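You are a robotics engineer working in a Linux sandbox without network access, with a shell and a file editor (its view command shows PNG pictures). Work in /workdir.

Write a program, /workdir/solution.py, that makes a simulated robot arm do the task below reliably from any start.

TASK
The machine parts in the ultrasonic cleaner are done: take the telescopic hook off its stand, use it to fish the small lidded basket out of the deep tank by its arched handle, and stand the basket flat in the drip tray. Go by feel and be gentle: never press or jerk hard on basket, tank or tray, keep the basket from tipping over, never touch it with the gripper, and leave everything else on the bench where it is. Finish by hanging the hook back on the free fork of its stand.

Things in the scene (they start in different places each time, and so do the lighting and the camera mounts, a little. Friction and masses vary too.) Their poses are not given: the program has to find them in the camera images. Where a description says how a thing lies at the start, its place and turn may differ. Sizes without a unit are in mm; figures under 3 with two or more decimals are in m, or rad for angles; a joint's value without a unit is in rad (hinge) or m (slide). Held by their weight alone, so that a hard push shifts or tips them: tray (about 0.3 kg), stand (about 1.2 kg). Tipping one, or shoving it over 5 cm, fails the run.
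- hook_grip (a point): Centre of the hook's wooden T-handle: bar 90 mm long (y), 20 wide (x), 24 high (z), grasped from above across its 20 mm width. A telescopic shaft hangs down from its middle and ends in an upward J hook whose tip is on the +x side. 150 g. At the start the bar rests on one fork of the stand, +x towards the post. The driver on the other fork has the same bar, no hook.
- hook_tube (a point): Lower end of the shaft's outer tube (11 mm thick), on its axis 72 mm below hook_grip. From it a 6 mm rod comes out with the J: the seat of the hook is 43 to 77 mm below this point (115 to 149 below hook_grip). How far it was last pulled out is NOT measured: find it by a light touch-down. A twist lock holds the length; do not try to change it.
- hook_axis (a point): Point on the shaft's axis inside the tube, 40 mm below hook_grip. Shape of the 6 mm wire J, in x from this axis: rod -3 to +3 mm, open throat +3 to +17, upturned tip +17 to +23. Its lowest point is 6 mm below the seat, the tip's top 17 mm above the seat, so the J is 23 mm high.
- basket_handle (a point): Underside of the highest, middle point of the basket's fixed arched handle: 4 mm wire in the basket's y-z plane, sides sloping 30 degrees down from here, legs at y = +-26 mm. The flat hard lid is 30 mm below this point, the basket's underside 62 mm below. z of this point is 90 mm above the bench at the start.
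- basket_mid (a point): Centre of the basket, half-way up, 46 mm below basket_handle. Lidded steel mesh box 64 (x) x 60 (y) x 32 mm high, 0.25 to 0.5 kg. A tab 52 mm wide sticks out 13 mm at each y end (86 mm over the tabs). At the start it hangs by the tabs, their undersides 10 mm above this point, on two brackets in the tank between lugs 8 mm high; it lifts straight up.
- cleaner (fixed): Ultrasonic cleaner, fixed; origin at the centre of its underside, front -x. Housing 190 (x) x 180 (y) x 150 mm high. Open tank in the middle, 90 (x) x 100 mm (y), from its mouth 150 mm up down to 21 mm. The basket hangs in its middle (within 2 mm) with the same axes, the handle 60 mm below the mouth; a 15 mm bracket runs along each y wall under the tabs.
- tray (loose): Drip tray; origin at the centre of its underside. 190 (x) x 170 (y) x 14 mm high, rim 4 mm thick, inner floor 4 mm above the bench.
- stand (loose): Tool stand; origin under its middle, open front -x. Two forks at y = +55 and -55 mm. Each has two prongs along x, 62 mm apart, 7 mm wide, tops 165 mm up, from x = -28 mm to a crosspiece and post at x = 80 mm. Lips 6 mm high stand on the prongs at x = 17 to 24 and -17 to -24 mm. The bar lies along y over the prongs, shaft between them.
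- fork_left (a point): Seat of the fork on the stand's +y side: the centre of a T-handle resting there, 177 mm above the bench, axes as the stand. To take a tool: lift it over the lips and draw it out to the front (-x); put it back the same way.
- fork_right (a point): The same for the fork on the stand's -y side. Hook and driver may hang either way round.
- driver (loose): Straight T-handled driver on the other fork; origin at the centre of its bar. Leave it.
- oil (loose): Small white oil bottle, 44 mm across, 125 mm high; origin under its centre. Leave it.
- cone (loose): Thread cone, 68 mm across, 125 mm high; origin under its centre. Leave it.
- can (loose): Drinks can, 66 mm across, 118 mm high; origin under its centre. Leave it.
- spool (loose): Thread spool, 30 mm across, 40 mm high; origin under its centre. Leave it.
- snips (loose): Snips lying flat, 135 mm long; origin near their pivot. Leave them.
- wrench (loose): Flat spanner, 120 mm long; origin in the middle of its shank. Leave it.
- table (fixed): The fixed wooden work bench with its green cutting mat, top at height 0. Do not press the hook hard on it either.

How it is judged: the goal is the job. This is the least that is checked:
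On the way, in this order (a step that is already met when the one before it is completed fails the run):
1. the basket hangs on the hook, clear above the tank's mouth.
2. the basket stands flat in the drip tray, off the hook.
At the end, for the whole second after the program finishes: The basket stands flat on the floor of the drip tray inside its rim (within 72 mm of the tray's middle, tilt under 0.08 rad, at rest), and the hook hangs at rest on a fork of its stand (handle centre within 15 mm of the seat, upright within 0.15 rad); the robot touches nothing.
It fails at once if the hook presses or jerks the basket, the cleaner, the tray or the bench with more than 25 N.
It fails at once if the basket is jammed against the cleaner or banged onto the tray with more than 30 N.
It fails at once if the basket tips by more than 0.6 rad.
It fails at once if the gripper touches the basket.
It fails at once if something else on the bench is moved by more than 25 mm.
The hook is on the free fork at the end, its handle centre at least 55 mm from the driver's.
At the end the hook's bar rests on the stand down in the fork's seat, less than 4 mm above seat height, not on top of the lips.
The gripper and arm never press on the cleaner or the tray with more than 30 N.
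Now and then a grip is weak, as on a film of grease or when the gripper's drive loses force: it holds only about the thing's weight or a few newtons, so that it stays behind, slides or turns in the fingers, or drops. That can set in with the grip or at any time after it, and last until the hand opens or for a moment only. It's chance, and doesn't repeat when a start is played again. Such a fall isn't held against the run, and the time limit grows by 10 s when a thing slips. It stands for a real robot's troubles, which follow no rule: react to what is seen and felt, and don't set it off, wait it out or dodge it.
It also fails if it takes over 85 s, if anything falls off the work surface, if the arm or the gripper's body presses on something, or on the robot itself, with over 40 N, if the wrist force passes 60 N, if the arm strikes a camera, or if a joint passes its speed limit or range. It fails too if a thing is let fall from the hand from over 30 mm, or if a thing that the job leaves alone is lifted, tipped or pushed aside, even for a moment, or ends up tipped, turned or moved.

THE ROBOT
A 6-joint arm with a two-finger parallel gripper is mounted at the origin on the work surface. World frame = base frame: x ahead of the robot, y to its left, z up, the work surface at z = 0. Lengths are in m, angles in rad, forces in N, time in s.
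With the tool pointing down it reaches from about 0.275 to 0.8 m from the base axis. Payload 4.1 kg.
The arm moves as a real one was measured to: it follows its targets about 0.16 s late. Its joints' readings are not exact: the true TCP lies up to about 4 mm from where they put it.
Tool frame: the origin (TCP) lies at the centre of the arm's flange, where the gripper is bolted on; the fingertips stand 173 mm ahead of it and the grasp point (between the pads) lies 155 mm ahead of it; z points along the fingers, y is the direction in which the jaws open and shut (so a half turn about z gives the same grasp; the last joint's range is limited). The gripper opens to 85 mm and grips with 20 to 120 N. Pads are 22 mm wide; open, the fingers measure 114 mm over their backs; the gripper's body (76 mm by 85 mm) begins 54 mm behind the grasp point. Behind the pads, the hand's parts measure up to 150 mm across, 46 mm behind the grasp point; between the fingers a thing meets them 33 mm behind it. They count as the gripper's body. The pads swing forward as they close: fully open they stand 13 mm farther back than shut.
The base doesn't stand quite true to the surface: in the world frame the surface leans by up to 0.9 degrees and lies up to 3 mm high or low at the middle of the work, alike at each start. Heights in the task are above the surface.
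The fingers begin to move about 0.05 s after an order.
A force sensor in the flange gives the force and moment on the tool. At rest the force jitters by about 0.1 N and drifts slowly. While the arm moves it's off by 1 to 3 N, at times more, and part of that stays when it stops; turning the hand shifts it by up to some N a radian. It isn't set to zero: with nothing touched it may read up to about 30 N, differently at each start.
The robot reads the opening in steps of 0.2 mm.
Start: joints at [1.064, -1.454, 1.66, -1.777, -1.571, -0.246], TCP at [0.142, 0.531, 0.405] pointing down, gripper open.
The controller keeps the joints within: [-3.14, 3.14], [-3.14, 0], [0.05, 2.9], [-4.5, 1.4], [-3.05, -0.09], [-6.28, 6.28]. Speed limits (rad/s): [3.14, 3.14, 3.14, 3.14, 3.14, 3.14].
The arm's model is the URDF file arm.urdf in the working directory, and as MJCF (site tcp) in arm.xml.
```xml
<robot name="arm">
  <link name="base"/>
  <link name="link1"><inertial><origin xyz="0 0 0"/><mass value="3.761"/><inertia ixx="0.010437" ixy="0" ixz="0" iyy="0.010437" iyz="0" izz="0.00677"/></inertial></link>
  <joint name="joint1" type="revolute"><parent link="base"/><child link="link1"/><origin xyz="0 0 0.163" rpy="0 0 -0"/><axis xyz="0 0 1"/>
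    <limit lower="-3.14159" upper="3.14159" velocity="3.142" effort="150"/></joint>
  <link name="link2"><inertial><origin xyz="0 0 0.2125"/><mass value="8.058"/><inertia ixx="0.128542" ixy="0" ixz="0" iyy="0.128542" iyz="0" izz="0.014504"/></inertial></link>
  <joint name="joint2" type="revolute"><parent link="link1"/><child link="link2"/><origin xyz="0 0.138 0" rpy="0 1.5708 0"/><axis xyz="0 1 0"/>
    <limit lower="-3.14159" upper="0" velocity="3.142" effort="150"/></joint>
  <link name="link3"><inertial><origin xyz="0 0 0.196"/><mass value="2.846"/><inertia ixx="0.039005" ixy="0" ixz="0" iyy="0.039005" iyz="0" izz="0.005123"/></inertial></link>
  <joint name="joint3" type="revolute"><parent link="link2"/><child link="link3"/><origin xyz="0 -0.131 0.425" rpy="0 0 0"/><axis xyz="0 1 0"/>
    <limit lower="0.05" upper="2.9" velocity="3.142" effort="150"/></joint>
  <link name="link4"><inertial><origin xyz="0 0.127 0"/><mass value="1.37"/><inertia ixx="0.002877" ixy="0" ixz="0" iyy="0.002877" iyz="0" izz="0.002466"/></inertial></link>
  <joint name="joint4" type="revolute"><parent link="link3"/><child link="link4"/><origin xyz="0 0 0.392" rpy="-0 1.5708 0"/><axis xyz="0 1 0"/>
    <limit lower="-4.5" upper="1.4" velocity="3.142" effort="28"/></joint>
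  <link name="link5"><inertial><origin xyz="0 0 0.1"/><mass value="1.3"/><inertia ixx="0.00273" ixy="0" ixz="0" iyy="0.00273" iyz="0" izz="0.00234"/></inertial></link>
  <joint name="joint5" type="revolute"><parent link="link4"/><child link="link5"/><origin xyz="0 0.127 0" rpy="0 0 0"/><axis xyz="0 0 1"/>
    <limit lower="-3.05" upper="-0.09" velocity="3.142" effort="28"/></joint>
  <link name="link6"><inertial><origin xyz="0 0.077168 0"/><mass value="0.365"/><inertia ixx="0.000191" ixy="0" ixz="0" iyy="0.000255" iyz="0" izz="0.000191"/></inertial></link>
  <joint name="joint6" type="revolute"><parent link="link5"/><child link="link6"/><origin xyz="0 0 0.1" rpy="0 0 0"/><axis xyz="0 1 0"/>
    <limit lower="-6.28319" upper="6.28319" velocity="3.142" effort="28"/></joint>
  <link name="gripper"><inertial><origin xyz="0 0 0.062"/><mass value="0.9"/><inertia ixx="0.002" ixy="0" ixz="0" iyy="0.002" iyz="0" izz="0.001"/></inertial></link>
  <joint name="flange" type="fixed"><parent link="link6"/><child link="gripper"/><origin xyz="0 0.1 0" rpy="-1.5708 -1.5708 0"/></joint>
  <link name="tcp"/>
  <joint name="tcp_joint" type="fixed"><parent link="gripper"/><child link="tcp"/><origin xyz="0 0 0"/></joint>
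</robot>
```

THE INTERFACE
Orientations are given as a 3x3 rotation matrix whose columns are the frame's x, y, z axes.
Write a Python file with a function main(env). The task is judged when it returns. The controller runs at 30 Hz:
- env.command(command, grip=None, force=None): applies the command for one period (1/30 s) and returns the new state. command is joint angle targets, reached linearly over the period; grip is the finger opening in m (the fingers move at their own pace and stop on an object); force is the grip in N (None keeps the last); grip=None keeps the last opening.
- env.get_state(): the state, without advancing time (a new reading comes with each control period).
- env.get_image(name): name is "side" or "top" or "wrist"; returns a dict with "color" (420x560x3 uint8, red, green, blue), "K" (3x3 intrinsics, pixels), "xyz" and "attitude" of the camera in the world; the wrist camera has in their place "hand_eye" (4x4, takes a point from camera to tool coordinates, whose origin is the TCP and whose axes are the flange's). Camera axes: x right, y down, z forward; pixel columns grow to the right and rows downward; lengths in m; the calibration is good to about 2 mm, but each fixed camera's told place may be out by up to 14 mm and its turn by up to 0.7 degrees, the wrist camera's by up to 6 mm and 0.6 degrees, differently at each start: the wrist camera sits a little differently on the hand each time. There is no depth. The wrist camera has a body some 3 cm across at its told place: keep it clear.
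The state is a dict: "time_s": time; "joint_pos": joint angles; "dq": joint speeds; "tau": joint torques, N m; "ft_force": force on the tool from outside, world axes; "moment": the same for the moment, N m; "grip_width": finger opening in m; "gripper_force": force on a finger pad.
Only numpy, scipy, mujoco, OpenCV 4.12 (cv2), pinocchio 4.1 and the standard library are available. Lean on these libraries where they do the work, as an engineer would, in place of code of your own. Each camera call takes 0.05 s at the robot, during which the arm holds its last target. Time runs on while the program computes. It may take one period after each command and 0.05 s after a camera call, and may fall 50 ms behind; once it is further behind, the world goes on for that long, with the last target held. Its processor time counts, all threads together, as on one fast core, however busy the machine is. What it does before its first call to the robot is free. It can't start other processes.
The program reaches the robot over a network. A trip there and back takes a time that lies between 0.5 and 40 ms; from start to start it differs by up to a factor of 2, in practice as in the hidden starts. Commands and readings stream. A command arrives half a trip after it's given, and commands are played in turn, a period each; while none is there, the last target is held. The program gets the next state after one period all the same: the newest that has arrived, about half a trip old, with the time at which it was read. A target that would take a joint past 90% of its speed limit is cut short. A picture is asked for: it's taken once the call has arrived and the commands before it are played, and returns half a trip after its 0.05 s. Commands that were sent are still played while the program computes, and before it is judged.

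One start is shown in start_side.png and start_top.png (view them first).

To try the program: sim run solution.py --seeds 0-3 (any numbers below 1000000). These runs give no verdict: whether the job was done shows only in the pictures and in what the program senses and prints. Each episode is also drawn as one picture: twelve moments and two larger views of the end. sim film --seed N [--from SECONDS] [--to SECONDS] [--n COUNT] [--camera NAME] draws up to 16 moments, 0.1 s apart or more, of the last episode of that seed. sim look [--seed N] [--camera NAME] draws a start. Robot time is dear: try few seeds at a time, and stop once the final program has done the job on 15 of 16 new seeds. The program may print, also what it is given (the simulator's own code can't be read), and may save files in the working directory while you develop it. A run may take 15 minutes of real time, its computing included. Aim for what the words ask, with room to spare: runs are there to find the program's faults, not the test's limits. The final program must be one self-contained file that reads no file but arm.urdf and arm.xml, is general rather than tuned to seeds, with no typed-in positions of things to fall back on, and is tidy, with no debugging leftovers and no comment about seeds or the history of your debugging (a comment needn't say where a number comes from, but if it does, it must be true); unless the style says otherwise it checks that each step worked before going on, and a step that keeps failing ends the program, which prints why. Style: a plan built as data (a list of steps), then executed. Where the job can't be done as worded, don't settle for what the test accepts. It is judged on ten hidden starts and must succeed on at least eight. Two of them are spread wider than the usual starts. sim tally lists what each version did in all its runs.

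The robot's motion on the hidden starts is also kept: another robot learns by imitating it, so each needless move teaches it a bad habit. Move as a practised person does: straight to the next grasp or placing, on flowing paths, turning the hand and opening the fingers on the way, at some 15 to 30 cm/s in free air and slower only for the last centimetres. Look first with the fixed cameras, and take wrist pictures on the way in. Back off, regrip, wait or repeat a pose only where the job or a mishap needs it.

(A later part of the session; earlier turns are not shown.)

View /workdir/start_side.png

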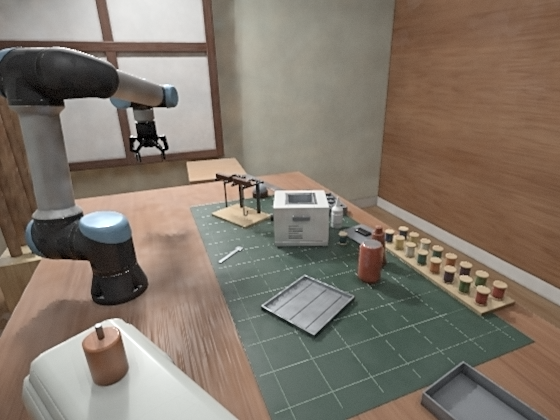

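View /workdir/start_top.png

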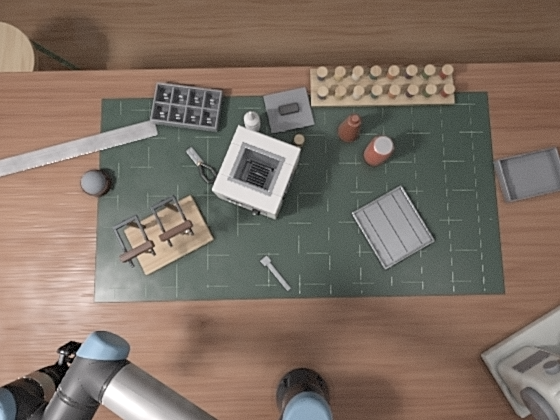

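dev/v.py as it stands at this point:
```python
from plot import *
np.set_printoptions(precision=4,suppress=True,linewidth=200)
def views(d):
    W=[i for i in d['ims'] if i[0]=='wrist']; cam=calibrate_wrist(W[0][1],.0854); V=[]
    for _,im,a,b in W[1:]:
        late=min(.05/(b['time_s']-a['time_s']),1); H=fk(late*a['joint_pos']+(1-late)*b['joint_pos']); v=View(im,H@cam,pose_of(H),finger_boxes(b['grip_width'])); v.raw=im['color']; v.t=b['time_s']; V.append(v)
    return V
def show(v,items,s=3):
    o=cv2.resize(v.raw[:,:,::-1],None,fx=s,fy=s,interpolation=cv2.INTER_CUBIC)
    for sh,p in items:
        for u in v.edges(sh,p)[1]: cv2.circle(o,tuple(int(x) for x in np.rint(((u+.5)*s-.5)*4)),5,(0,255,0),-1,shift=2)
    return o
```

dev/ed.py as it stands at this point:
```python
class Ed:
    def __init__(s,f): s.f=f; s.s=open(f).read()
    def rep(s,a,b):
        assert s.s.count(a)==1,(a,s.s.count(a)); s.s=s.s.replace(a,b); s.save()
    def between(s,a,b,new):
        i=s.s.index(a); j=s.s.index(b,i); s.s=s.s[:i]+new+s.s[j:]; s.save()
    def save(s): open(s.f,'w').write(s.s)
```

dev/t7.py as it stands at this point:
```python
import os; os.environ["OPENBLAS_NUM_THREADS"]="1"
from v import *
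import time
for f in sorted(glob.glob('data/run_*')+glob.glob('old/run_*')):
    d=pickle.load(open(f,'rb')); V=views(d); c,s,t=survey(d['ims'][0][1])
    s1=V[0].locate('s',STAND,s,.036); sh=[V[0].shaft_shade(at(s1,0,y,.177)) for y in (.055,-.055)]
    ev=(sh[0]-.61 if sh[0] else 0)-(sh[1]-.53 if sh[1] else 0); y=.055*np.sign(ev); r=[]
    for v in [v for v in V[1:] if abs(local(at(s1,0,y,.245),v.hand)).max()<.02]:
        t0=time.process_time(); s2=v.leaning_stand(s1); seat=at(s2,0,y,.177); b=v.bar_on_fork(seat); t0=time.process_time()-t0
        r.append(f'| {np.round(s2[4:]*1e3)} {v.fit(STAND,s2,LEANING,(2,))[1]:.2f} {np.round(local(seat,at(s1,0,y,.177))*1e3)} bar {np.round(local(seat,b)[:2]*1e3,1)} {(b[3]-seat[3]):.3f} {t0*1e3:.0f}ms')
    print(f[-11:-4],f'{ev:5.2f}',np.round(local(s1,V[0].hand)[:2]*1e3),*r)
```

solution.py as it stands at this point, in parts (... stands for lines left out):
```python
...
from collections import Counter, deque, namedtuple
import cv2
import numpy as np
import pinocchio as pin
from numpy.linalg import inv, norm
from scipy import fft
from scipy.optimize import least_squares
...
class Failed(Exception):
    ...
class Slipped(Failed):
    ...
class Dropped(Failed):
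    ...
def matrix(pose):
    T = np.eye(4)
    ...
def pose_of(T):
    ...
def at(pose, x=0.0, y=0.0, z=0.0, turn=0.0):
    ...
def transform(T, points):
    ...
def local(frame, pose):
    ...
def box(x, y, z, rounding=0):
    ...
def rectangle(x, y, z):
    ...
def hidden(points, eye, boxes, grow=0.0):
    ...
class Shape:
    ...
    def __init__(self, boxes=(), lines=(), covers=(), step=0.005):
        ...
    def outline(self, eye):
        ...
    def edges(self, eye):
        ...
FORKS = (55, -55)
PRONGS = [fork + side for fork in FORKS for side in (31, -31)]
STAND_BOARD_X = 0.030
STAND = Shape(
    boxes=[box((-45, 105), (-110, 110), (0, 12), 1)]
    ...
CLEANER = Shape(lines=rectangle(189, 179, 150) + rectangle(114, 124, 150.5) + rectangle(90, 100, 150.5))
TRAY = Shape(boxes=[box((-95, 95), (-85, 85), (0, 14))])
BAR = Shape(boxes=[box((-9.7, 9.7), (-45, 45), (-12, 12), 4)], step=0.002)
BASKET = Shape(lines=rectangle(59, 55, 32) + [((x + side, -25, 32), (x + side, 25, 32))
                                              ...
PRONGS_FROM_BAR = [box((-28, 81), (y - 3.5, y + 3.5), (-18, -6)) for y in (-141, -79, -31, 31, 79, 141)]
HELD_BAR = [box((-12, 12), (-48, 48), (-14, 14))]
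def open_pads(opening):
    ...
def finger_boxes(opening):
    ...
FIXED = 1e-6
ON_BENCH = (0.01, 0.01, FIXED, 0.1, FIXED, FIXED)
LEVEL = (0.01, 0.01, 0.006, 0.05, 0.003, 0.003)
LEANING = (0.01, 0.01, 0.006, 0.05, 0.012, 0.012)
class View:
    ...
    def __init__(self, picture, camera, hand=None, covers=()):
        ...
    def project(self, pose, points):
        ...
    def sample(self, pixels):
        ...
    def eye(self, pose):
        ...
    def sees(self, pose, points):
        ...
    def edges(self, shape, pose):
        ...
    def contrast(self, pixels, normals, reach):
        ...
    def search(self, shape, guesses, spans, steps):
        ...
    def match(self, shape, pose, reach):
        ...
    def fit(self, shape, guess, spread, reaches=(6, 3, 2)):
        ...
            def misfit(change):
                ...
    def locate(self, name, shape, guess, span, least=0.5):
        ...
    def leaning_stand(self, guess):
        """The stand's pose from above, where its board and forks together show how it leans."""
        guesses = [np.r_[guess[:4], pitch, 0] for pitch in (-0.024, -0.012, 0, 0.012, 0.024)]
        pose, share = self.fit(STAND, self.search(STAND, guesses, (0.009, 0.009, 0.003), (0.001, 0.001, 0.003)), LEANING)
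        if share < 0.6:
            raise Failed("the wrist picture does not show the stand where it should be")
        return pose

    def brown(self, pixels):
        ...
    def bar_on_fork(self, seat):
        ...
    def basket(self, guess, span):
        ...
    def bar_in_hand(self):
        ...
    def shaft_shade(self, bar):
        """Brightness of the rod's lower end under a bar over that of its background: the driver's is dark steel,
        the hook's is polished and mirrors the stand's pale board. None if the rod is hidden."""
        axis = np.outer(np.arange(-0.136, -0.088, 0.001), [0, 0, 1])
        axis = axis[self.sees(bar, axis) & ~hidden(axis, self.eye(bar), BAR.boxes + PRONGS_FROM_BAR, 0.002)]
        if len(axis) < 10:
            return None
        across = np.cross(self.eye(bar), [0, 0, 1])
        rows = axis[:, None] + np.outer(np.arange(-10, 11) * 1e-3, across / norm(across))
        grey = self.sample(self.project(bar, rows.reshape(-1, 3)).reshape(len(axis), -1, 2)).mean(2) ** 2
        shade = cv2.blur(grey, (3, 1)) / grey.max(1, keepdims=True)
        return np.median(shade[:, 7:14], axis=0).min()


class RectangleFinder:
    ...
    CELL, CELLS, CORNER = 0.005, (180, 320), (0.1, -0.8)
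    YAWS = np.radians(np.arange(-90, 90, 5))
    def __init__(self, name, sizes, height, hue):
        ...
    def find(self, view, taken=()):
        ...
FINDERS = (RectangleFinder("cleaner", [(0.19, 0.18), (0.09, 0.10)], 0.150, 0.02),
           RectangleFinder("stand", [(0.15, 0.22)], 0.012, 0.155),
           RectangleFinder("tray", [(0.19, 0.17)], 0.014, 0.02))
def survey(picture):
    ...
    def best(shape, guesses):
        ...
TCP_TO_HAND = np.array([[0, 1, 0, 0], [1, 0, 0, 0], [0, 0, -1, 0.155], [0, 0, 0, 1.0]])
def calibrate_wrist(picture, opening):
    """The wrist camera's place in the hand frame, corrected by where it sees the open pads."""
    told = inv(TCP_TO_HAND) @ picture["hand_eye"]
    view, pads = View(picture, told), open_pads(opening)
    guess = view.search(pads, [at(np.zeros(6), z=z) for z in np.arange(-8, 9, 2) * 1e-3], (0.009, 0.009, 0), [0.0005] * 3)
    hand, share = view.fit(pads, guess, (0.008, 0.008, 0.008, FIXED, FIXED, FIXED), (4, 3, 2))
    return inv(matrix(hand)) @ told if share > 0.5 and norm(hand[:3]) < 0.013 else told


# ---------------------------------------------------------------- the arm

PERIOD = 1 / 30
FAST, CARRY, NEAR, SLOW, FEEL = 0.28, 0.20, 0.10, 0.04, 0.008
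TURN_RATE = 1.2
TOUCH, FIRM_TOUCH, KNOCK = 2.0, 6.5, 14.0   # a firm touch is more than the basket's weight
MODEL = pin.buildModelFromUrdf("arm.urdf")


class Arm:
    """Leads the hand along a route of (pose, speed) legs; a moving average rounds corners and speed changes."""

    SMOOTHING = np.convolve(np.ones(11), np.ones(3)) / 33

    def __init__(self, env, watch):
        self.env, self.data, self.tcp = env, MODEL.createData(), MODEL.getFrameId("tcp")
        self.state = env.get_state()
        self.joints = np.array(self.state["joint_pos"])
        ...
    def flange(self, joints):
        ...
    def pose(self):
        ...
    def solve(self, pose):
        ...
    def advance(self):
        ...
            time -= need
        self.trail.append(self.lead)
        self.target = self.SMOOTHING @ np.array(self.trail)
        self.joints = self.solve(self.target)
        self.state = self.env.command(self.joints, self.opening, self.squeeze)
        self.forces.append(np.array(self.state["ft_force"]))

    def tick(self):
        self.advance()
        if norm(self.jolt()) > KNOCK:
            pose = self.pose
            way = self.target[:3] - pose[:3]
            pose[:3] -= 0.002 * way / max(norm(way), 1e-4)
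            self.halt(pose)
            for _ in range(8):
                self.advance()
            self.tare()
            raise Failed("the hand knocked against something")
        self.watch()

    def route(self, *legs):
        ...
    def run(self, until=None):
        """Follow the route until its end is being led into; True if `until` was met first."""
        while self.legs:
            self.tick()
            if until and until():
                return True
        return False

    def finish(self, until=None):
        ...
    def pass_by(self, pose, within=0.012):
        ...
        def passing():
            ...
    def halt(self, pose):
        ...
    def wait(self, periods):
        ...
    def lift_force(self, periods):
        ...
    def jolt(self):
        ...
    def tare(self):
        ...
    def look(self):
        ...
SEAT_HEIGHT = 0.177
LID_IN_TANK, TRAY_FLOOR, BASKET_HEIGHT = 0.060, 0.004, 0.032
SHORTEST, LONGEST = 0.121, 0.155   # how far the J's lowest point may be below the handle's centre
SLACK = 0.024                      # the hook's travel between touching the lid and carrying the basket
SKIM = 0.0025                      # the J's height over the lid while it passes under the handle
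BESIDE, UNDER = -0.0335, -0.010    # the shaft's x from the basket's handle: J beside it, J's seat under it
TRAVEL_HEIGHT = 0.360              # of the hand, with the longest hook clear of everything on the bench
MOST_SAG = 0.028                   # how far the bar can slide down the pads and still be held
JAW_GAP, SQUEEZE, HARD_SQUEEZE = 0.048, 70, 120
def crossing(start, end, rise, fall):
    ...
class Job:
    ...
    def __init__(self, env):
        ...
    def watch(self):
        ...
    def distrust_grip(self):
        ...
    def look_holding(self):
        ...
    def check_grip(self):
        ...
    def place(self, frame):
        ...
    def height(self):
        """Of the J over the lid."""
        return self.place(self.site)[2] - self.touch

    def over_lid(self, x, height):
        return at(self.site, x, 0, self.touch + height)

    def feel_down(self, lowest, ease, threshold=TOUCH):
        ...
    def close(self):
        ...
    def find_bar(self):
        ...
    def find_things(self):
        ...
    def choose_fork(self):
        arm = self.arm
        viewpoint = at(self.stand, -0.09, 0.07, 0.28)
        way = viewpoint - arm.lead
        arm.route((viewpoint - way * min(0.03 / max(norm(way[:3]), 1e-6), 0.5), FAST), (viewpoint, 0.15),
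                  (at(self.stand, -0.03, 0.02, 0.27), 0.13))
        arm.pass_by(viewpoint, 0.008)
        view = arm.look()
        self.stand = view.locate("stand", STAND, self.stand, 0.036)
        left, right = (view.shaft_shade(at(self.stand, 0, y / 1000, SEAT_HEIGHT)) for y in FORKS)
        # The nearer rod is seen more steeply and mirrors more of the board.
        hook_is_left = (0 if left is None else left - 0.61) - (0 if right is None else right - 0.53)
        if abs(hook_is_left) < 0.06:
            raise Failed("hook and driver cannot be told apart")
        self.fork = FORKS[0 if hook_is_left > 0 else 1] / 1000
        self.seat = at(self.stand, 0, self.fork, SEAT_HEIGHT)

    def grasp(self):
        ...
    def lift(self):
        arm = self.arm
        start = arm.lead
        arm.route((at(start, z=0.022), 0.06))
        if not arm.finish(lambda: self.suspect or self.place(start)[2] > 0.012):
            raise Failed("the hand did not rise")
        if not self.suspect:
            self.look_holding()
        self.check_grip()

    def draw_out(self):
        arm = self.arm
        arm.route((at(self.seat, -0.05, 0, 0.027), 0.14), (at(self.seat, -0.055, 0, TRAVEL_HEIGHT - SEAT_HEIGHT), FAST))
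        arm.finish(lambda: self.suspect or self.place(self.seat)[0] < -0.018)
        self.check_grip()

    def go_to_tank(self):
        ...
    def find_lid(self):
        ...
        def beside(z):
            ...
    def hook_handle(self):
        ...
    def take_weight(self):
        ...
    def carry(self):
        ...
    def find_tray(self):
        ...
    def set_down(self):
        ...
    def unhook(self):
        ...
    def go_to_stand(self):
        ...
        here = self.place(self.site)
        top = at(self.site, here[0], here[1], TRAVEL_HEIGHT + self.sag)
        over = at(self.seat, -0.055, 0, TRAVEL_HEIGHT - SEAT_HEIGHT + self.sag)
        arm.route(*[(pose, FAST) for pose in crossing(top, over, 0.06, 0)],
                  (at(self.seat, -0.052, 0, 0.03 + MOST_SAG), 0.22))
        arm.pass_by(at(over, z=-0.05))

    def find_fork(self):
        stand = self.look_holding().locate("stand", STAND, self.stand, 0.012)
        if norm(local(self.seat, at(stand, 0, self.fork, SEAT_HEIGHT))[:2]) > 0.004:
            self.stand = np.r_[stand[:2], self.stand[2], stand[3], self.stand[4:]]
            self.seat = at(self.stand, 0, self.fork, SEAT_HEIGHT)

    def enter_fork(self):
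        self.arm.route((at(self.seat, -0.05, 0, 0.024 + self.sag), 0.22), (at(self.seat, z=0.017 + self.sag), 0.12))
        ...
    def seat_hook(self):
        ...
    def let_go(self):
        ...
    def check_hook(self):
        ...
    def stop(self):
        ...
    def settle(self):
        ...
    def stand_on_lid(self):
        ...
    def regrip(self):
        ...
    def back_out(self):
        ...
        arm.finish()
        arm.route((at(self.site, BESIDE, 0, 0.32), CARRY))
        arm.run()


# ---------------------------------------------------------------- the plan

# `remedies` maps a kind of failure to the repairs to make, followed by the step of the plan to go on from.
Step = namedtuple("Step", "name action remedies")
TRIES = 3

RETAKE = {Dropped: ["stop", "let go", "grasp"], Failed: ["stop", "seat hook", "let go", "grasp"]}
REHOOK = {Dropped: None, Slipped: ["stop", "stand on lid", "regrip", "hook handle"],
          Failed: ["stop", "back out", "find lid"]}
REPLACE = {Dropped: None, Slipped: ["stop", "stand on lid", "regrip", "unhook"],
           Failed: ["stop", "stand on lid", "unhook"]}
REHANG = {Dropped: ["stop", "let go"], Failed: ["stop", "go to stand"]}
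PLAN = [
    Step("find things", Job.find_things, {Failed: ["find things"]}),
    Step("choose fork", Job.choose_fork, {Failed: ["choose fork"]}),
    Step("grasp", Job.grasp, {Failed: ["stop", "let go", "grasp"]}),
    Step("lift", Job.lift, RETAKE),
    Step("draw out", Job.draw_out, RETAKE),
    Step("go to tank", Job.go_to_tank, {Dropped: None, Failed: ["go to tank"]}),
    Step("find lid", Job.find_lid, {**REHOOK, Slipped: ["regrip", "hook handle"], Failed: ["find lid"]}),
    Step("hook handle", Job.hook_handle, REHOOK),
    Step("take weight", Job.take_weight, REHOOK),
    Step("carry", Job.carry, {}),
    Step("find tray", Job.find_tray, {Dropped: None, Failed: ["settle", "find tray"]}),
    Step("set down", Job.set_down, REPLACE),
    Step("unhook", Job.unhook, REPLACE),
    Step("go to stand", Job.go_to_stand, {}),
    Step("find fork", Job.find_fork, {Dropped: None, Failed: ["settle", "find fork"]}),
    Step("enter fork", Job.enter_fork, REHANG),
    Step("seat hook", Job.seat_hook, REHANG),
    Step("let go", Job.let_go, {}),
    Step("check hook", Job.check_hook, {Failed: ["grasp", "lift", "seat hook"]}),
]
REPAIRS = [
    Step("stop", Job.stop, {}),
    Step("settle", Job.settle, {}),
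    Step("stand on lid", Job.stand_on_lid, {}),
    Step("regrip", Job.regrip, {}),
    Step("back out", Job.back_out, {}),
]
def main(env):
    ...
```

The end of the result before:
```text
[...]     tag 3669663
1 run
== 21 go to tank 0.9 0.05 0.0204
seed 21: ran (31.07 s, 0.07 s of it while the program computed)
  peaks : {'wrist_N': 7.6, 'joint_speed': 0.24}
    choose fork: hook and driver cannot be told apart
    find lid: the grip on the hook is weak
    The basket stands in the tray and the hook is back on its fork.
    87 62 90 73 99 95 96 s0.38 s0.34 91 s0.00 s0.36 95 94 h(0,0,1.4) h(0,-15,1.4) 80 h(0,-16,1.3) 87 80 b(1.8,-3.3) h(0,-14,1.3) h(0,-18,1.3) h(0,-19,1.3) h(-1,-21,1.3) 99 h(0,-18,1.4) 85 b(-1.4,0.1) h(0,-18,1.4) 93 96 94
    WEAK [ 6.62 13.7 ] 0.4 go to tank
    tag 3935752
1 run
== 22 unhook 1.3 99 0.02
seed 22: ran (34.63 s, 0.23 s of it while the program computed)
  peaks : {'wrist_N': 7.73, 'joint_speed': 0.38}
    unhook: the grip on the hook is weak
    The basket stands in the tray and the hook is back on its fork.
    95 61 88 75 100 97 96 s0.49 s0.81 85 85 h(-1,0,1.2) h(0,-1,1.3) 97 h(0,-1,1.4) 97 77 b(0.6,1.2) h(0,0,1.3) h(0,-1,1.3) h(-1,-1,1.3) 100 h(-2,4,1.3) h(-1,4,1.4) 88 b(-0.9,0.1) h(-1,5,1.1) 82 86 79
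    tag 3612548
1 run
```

```bash
cd /workdir; cat > dev/t7.py <<'E'
from v import *
d=load(3935752); V=views(d); c,s,t=survey(d['ims'][0][1]); o=[]
for v in V[:2]:
    s=v.locate('s',STAND,s,.036); print(s,local(s,v.hand)); I=show(v,[(STAND,s)],2)
    for y in (.055,-.055):
        bar=at(s,0,y,.177); axis=np.outer(np.arange(-0.136, -0.088, 0.001),[0,0,1]); ok=v.sees(bar,axis)&~hidden(axis,v.eye(bar),BAR.boxes+PRONGS_FROM_BAR,.002)
        for u,k in zip(v.project(bar,axis),ok): cv2.circle(I,tuple(np.int32(u*2)),1,(255,0,0) if k else (0,0,255),-1)
    o.append(I[200:,600:])
cv2.imwrite('pics/z.png',cv2.resize(np.hstack(o),None,fx=1.6,fy=1.6))
E
python dev/t7.py
```

View /workdir/pics/z.png

```text
[ 0.5328  0.1969  0.003   0.0127  0.0001 -0.0014] [-0.0838  0.0843  0.2755]
[ 0.5328  0.1969  0.0033  0.0129  0.0001 -0.0016] [-0.0711  0.0733  0.2746]
```

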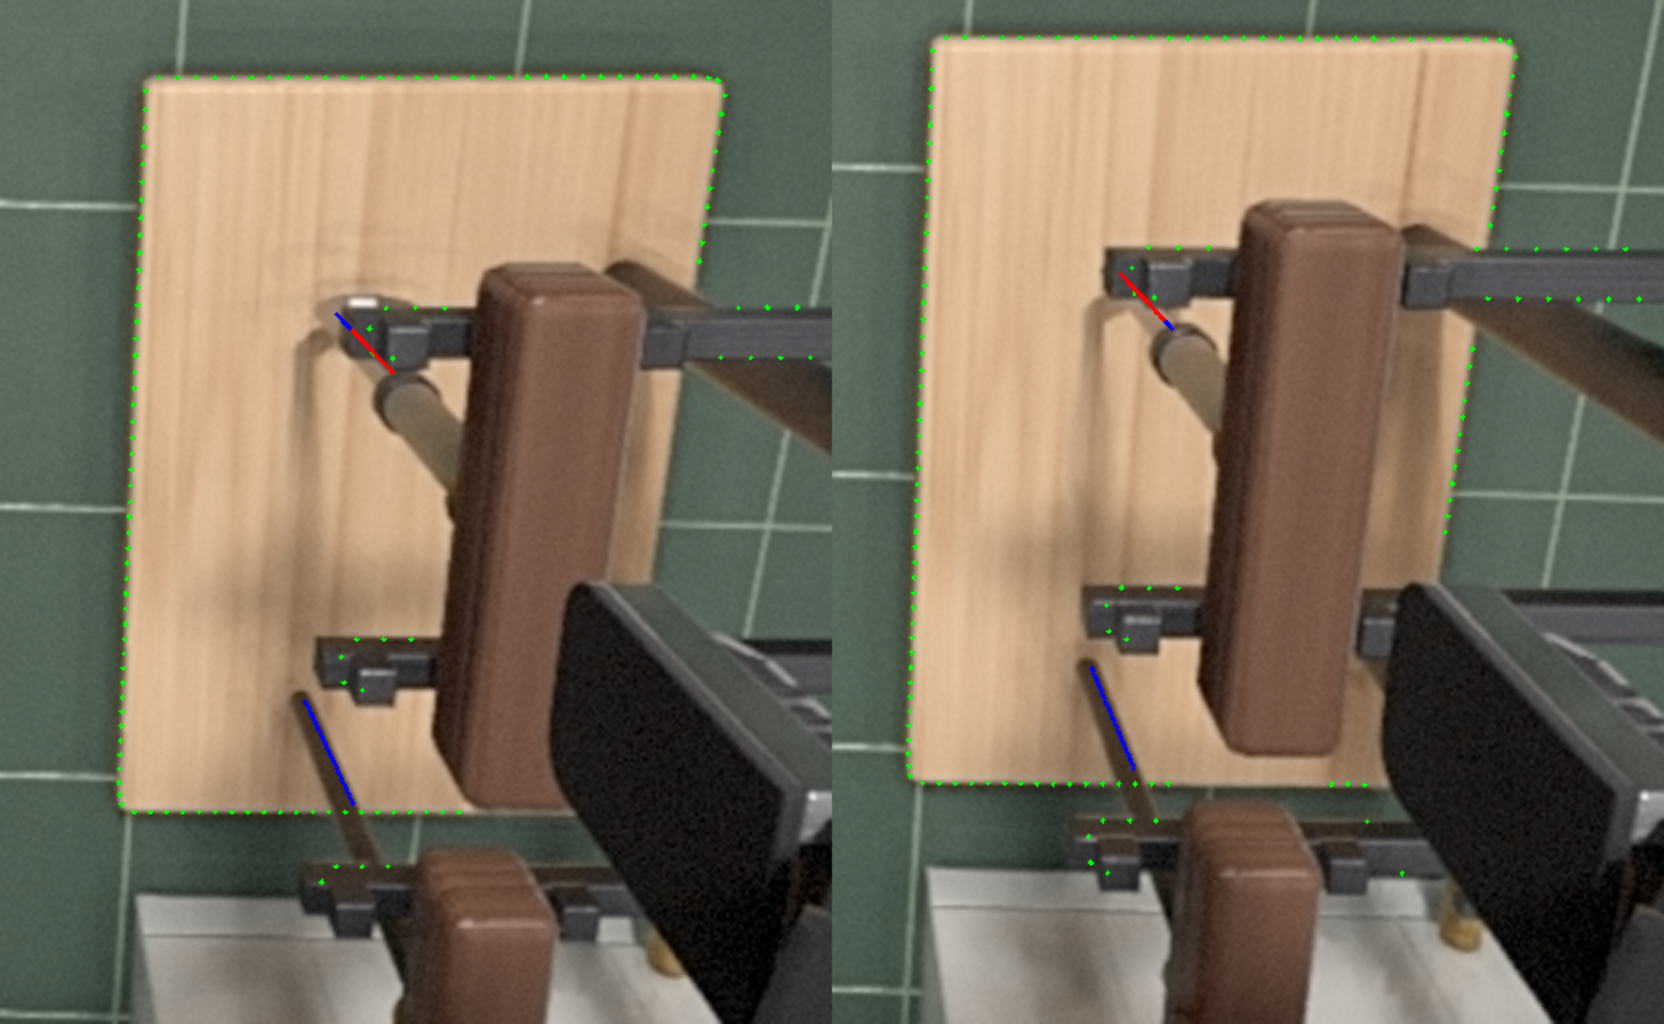

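```bash
cd /workdir; python - <<'E'
import sys; sys.path.insert(0,'dev'); from ed import Ed
e=Ed('dev/p1.py')
e.rep("BAR.boxes + PRONGS_FROM_BAR, 0.002)]","BAR.boxes + PRONGS_FROM_BAR, 0.005)]")
e.rep("if len(axis) < 10:","if len(axis) < 12:")
e.rep('''        pose, share = self.fit(STAND, self.search(STAND, guesses, (0.009, 0.009, 0.003), (0.001, 0.001, 0.003)), LEANING)
''','''        guess = self.search(STAND, guesses, (0.009, 0.009, 0.003), (0.001, 0.001, 0.003))
        pose, share = self.fit(STAND, guess, LEANING)
''')
e.between("    guess = view.search(pads","    hand, share",'''    guesses = [at(np.zeros(6), z=z) for z in np.arange(-8, 9, 2) / 1000]
    guess = view.search(pads, guesses, (0.009, 0.009, 0), [0.0005] * 3)
''')
e=Ed('dev/p3.py')
e.rep("at(self.stand, -0.09, 0.07, 0.28)","at(self.stand, -0.094, 0.062, 0.28)")
e.between("        if not arm.finish(lambda: self.suspect or self.place(start)","        if not self.suspect:","        arm.finish(lambda: self.suspect or self.place(start)[2] > 0.012)\n")
e.rep("0.14), (at(self.seat, -0.055","0.14),\n                  (at(self.seat, -0.055")
e.rep('''        self.check_grip()
        arm.route((self.over_lid(UNDER, SLACK + 0.018), 0.15), (self.over_lid(UNDER, 0.010), 0.03))
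''','''        arm.route((self.over_lid(UNDER, SLACK + 0.018 + self.suspect * MOST_SAG), 0.15))
        arm.run()
        self.check_grip()
        arm.route((self.over_lid(UNDER, 0.010), 0.03))
''')
e.rep("self.place(self.site)[2] - self.touch\n\n    def over_lid(self, x, height):\n",'self.place(self.site)[2] - self.touch\n\n    def over_lid(self, x, height):\n        """The hand\'s pose with the shaft at this x from the basket\'s handle and the J this high over the lid."""\n')
e.rep('''    def find_fork(self):
''','''    def find_fork(self):
        """Keep the seat known from taking the hook, unless the stand has shifted since."""
''')
e.rep("# `remedies` maps a kind of failure to the repairs to make, followed by the step of the plan to go on from.\n","# `remedies` maps a kind of failure to the repairs to make, followed by the step of the plan to go on from.\n# A failure without a remedy, or one that comes more than TRIES times, ends the program.\n")
e=Ed('dev/p2.py')
e.rep('''    def tick(self):
''','''    def tick(self):
        """One control period, backing off from a knock."""
''')
e.rep('''speed changes."""''','''speed changes.

    `lead` runs along the legs, `target` is its average and goes to the controller, `pose` is where the hand is."""''')
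e.rep('"""Follow the route until its end is being led into; True','"""Follow the route until the lead is at its end; True')
E
cat > dev/t7.py <<'E'
from v import *
r=[]
for f in sorted(glob.glob('data/run_*')+glob.glob('old/run_*')):
    d=pickle.load(open(f,'rb')); v=views(d)[0]; s1=v.locate('s',STAND,survey(d['ims'][0][1])[1],.036); sh=[v.shaft_shade(at(s1,0,y,.177)) for y in (.055,-.055)]
    r.append(f'{sh[0] or 0:.2f}/{sh[1] or 0:.2f}={(sh[0]-.61 if sh[0] else 0)-(sh[1]-.53 if sh[1] else 0):+.2f}')
print(*r,sep='  ')
E
OPENBLAS_NUM_THREADS=1 python dev/t7.py; rm dev/fault.json; cat dev/p1.py dev/p2.py dev/p3.py > solution.py; sim run solution.py --seeds 100-107 | sed "s,(forces.*limit),,"
```

```text
0.00/0.81=-0.28  0.42/0.86=-0.52  0.54/0.73=-0.27  0.00/0.49=+0.04  0.00/0.32=+0.21  0.00/0.32=+0.21  0.52/0.74=-0.29  0.00/0.34=+0.19  0.51/0.79=-0.36  0.67/0.36=+0.23  0.00/0.75=-0.22  0.00/0.35=+0.18  0.79/0.39=+0.32  0.54/0.62=-0.16  0.51/0.62=-0.19  0.74/0.33=+0.33  0.00/0.80=-0.27  0.55/0.79=-0.31  0.71/0.30=+0.34  0.43/0.91=-0.56  0.85/0.37=+0.39  0.00/0.36=+0.17
seed 100: ran (28.27 s, 0.09 s of it while the program computed)
  peaks : {'wrist_N': 7.22, 'joint_speed': 0.41}
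  printed:
    The basket stands in the tray and the hook is back on its fork.
seed 101: ran (31.89 s)
  peaks : {'wrist_N': 7.64, 'joint_speed': 0.33}
  printed:
    lift: the grip on the hook is weak
    The basket stands in the tray and the hook is back on its fork.
seed 102: ran (28.55 s, 0.05 s of it while the program computed)
  peaks : {'wrist_N': 5.83, 'joint_speed': 0.28}
  printed:
    The basket stands in the tray and the hook is back on its fork.
seed 103: ran (28.17 s, 0.12 s of it while the program computed)
  peaks : {'wrist_N': 6.09, 'joint_speed': 0.31}
  printed:
    The basket stands in the tray and the hook is back on its fork.
seed 104: ran (27.45 s, 0.1 s of it while the program computed)
  peaks : {'wrist_N': 5.75, 'joint_speed': 0.28}
  printed:
    The basket stands in the tray and the hook is back on its fork.
seed 105: ran (30.34 s, 0.06 s of it while the program computed)
  peaks : {'wrist_N': 7.25, 'joint_speed': 0.28}
  printed:
    The basket stands in the tray and the hook is back on its fork.
seed 106: ran (30.98 s, 0.12 s of it while the program computed)
  peaks : {'wrist_N': 7.12, 'joint_speed': 0.21}
  printed:
    The basket stands in the tray and the hook is back on its fork.
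seed 107: ran (25.66 s, 0.07 s of it while the program computed)
  peaks : {'wrist_N': 7.56, 'joint_speed': 0.33}
  printed:
    The basket stands in the tray and the hook is back on its fork.
seed 100 drawn, picture: /workdir/pics/film_56_100.png
seed 101 drawn, picture: /workdir/pics/film_56_101.png
seed 102 drawn, picture: /workdir/pics/film_56_102.png
seed 103 drawn, picture: /workdir/pics/film_56_103.png
seed 104 drawn, picture: /workdir/pics/film_56_104.png
seed 105 drawn, picture: /workdir/pics/film_56_105.png
seed 106 drawn, picture: /workdir/pics/film_56_106.png
seed 107 drawn, picture: /workdir/pics/film_56_107.png
8 run
```

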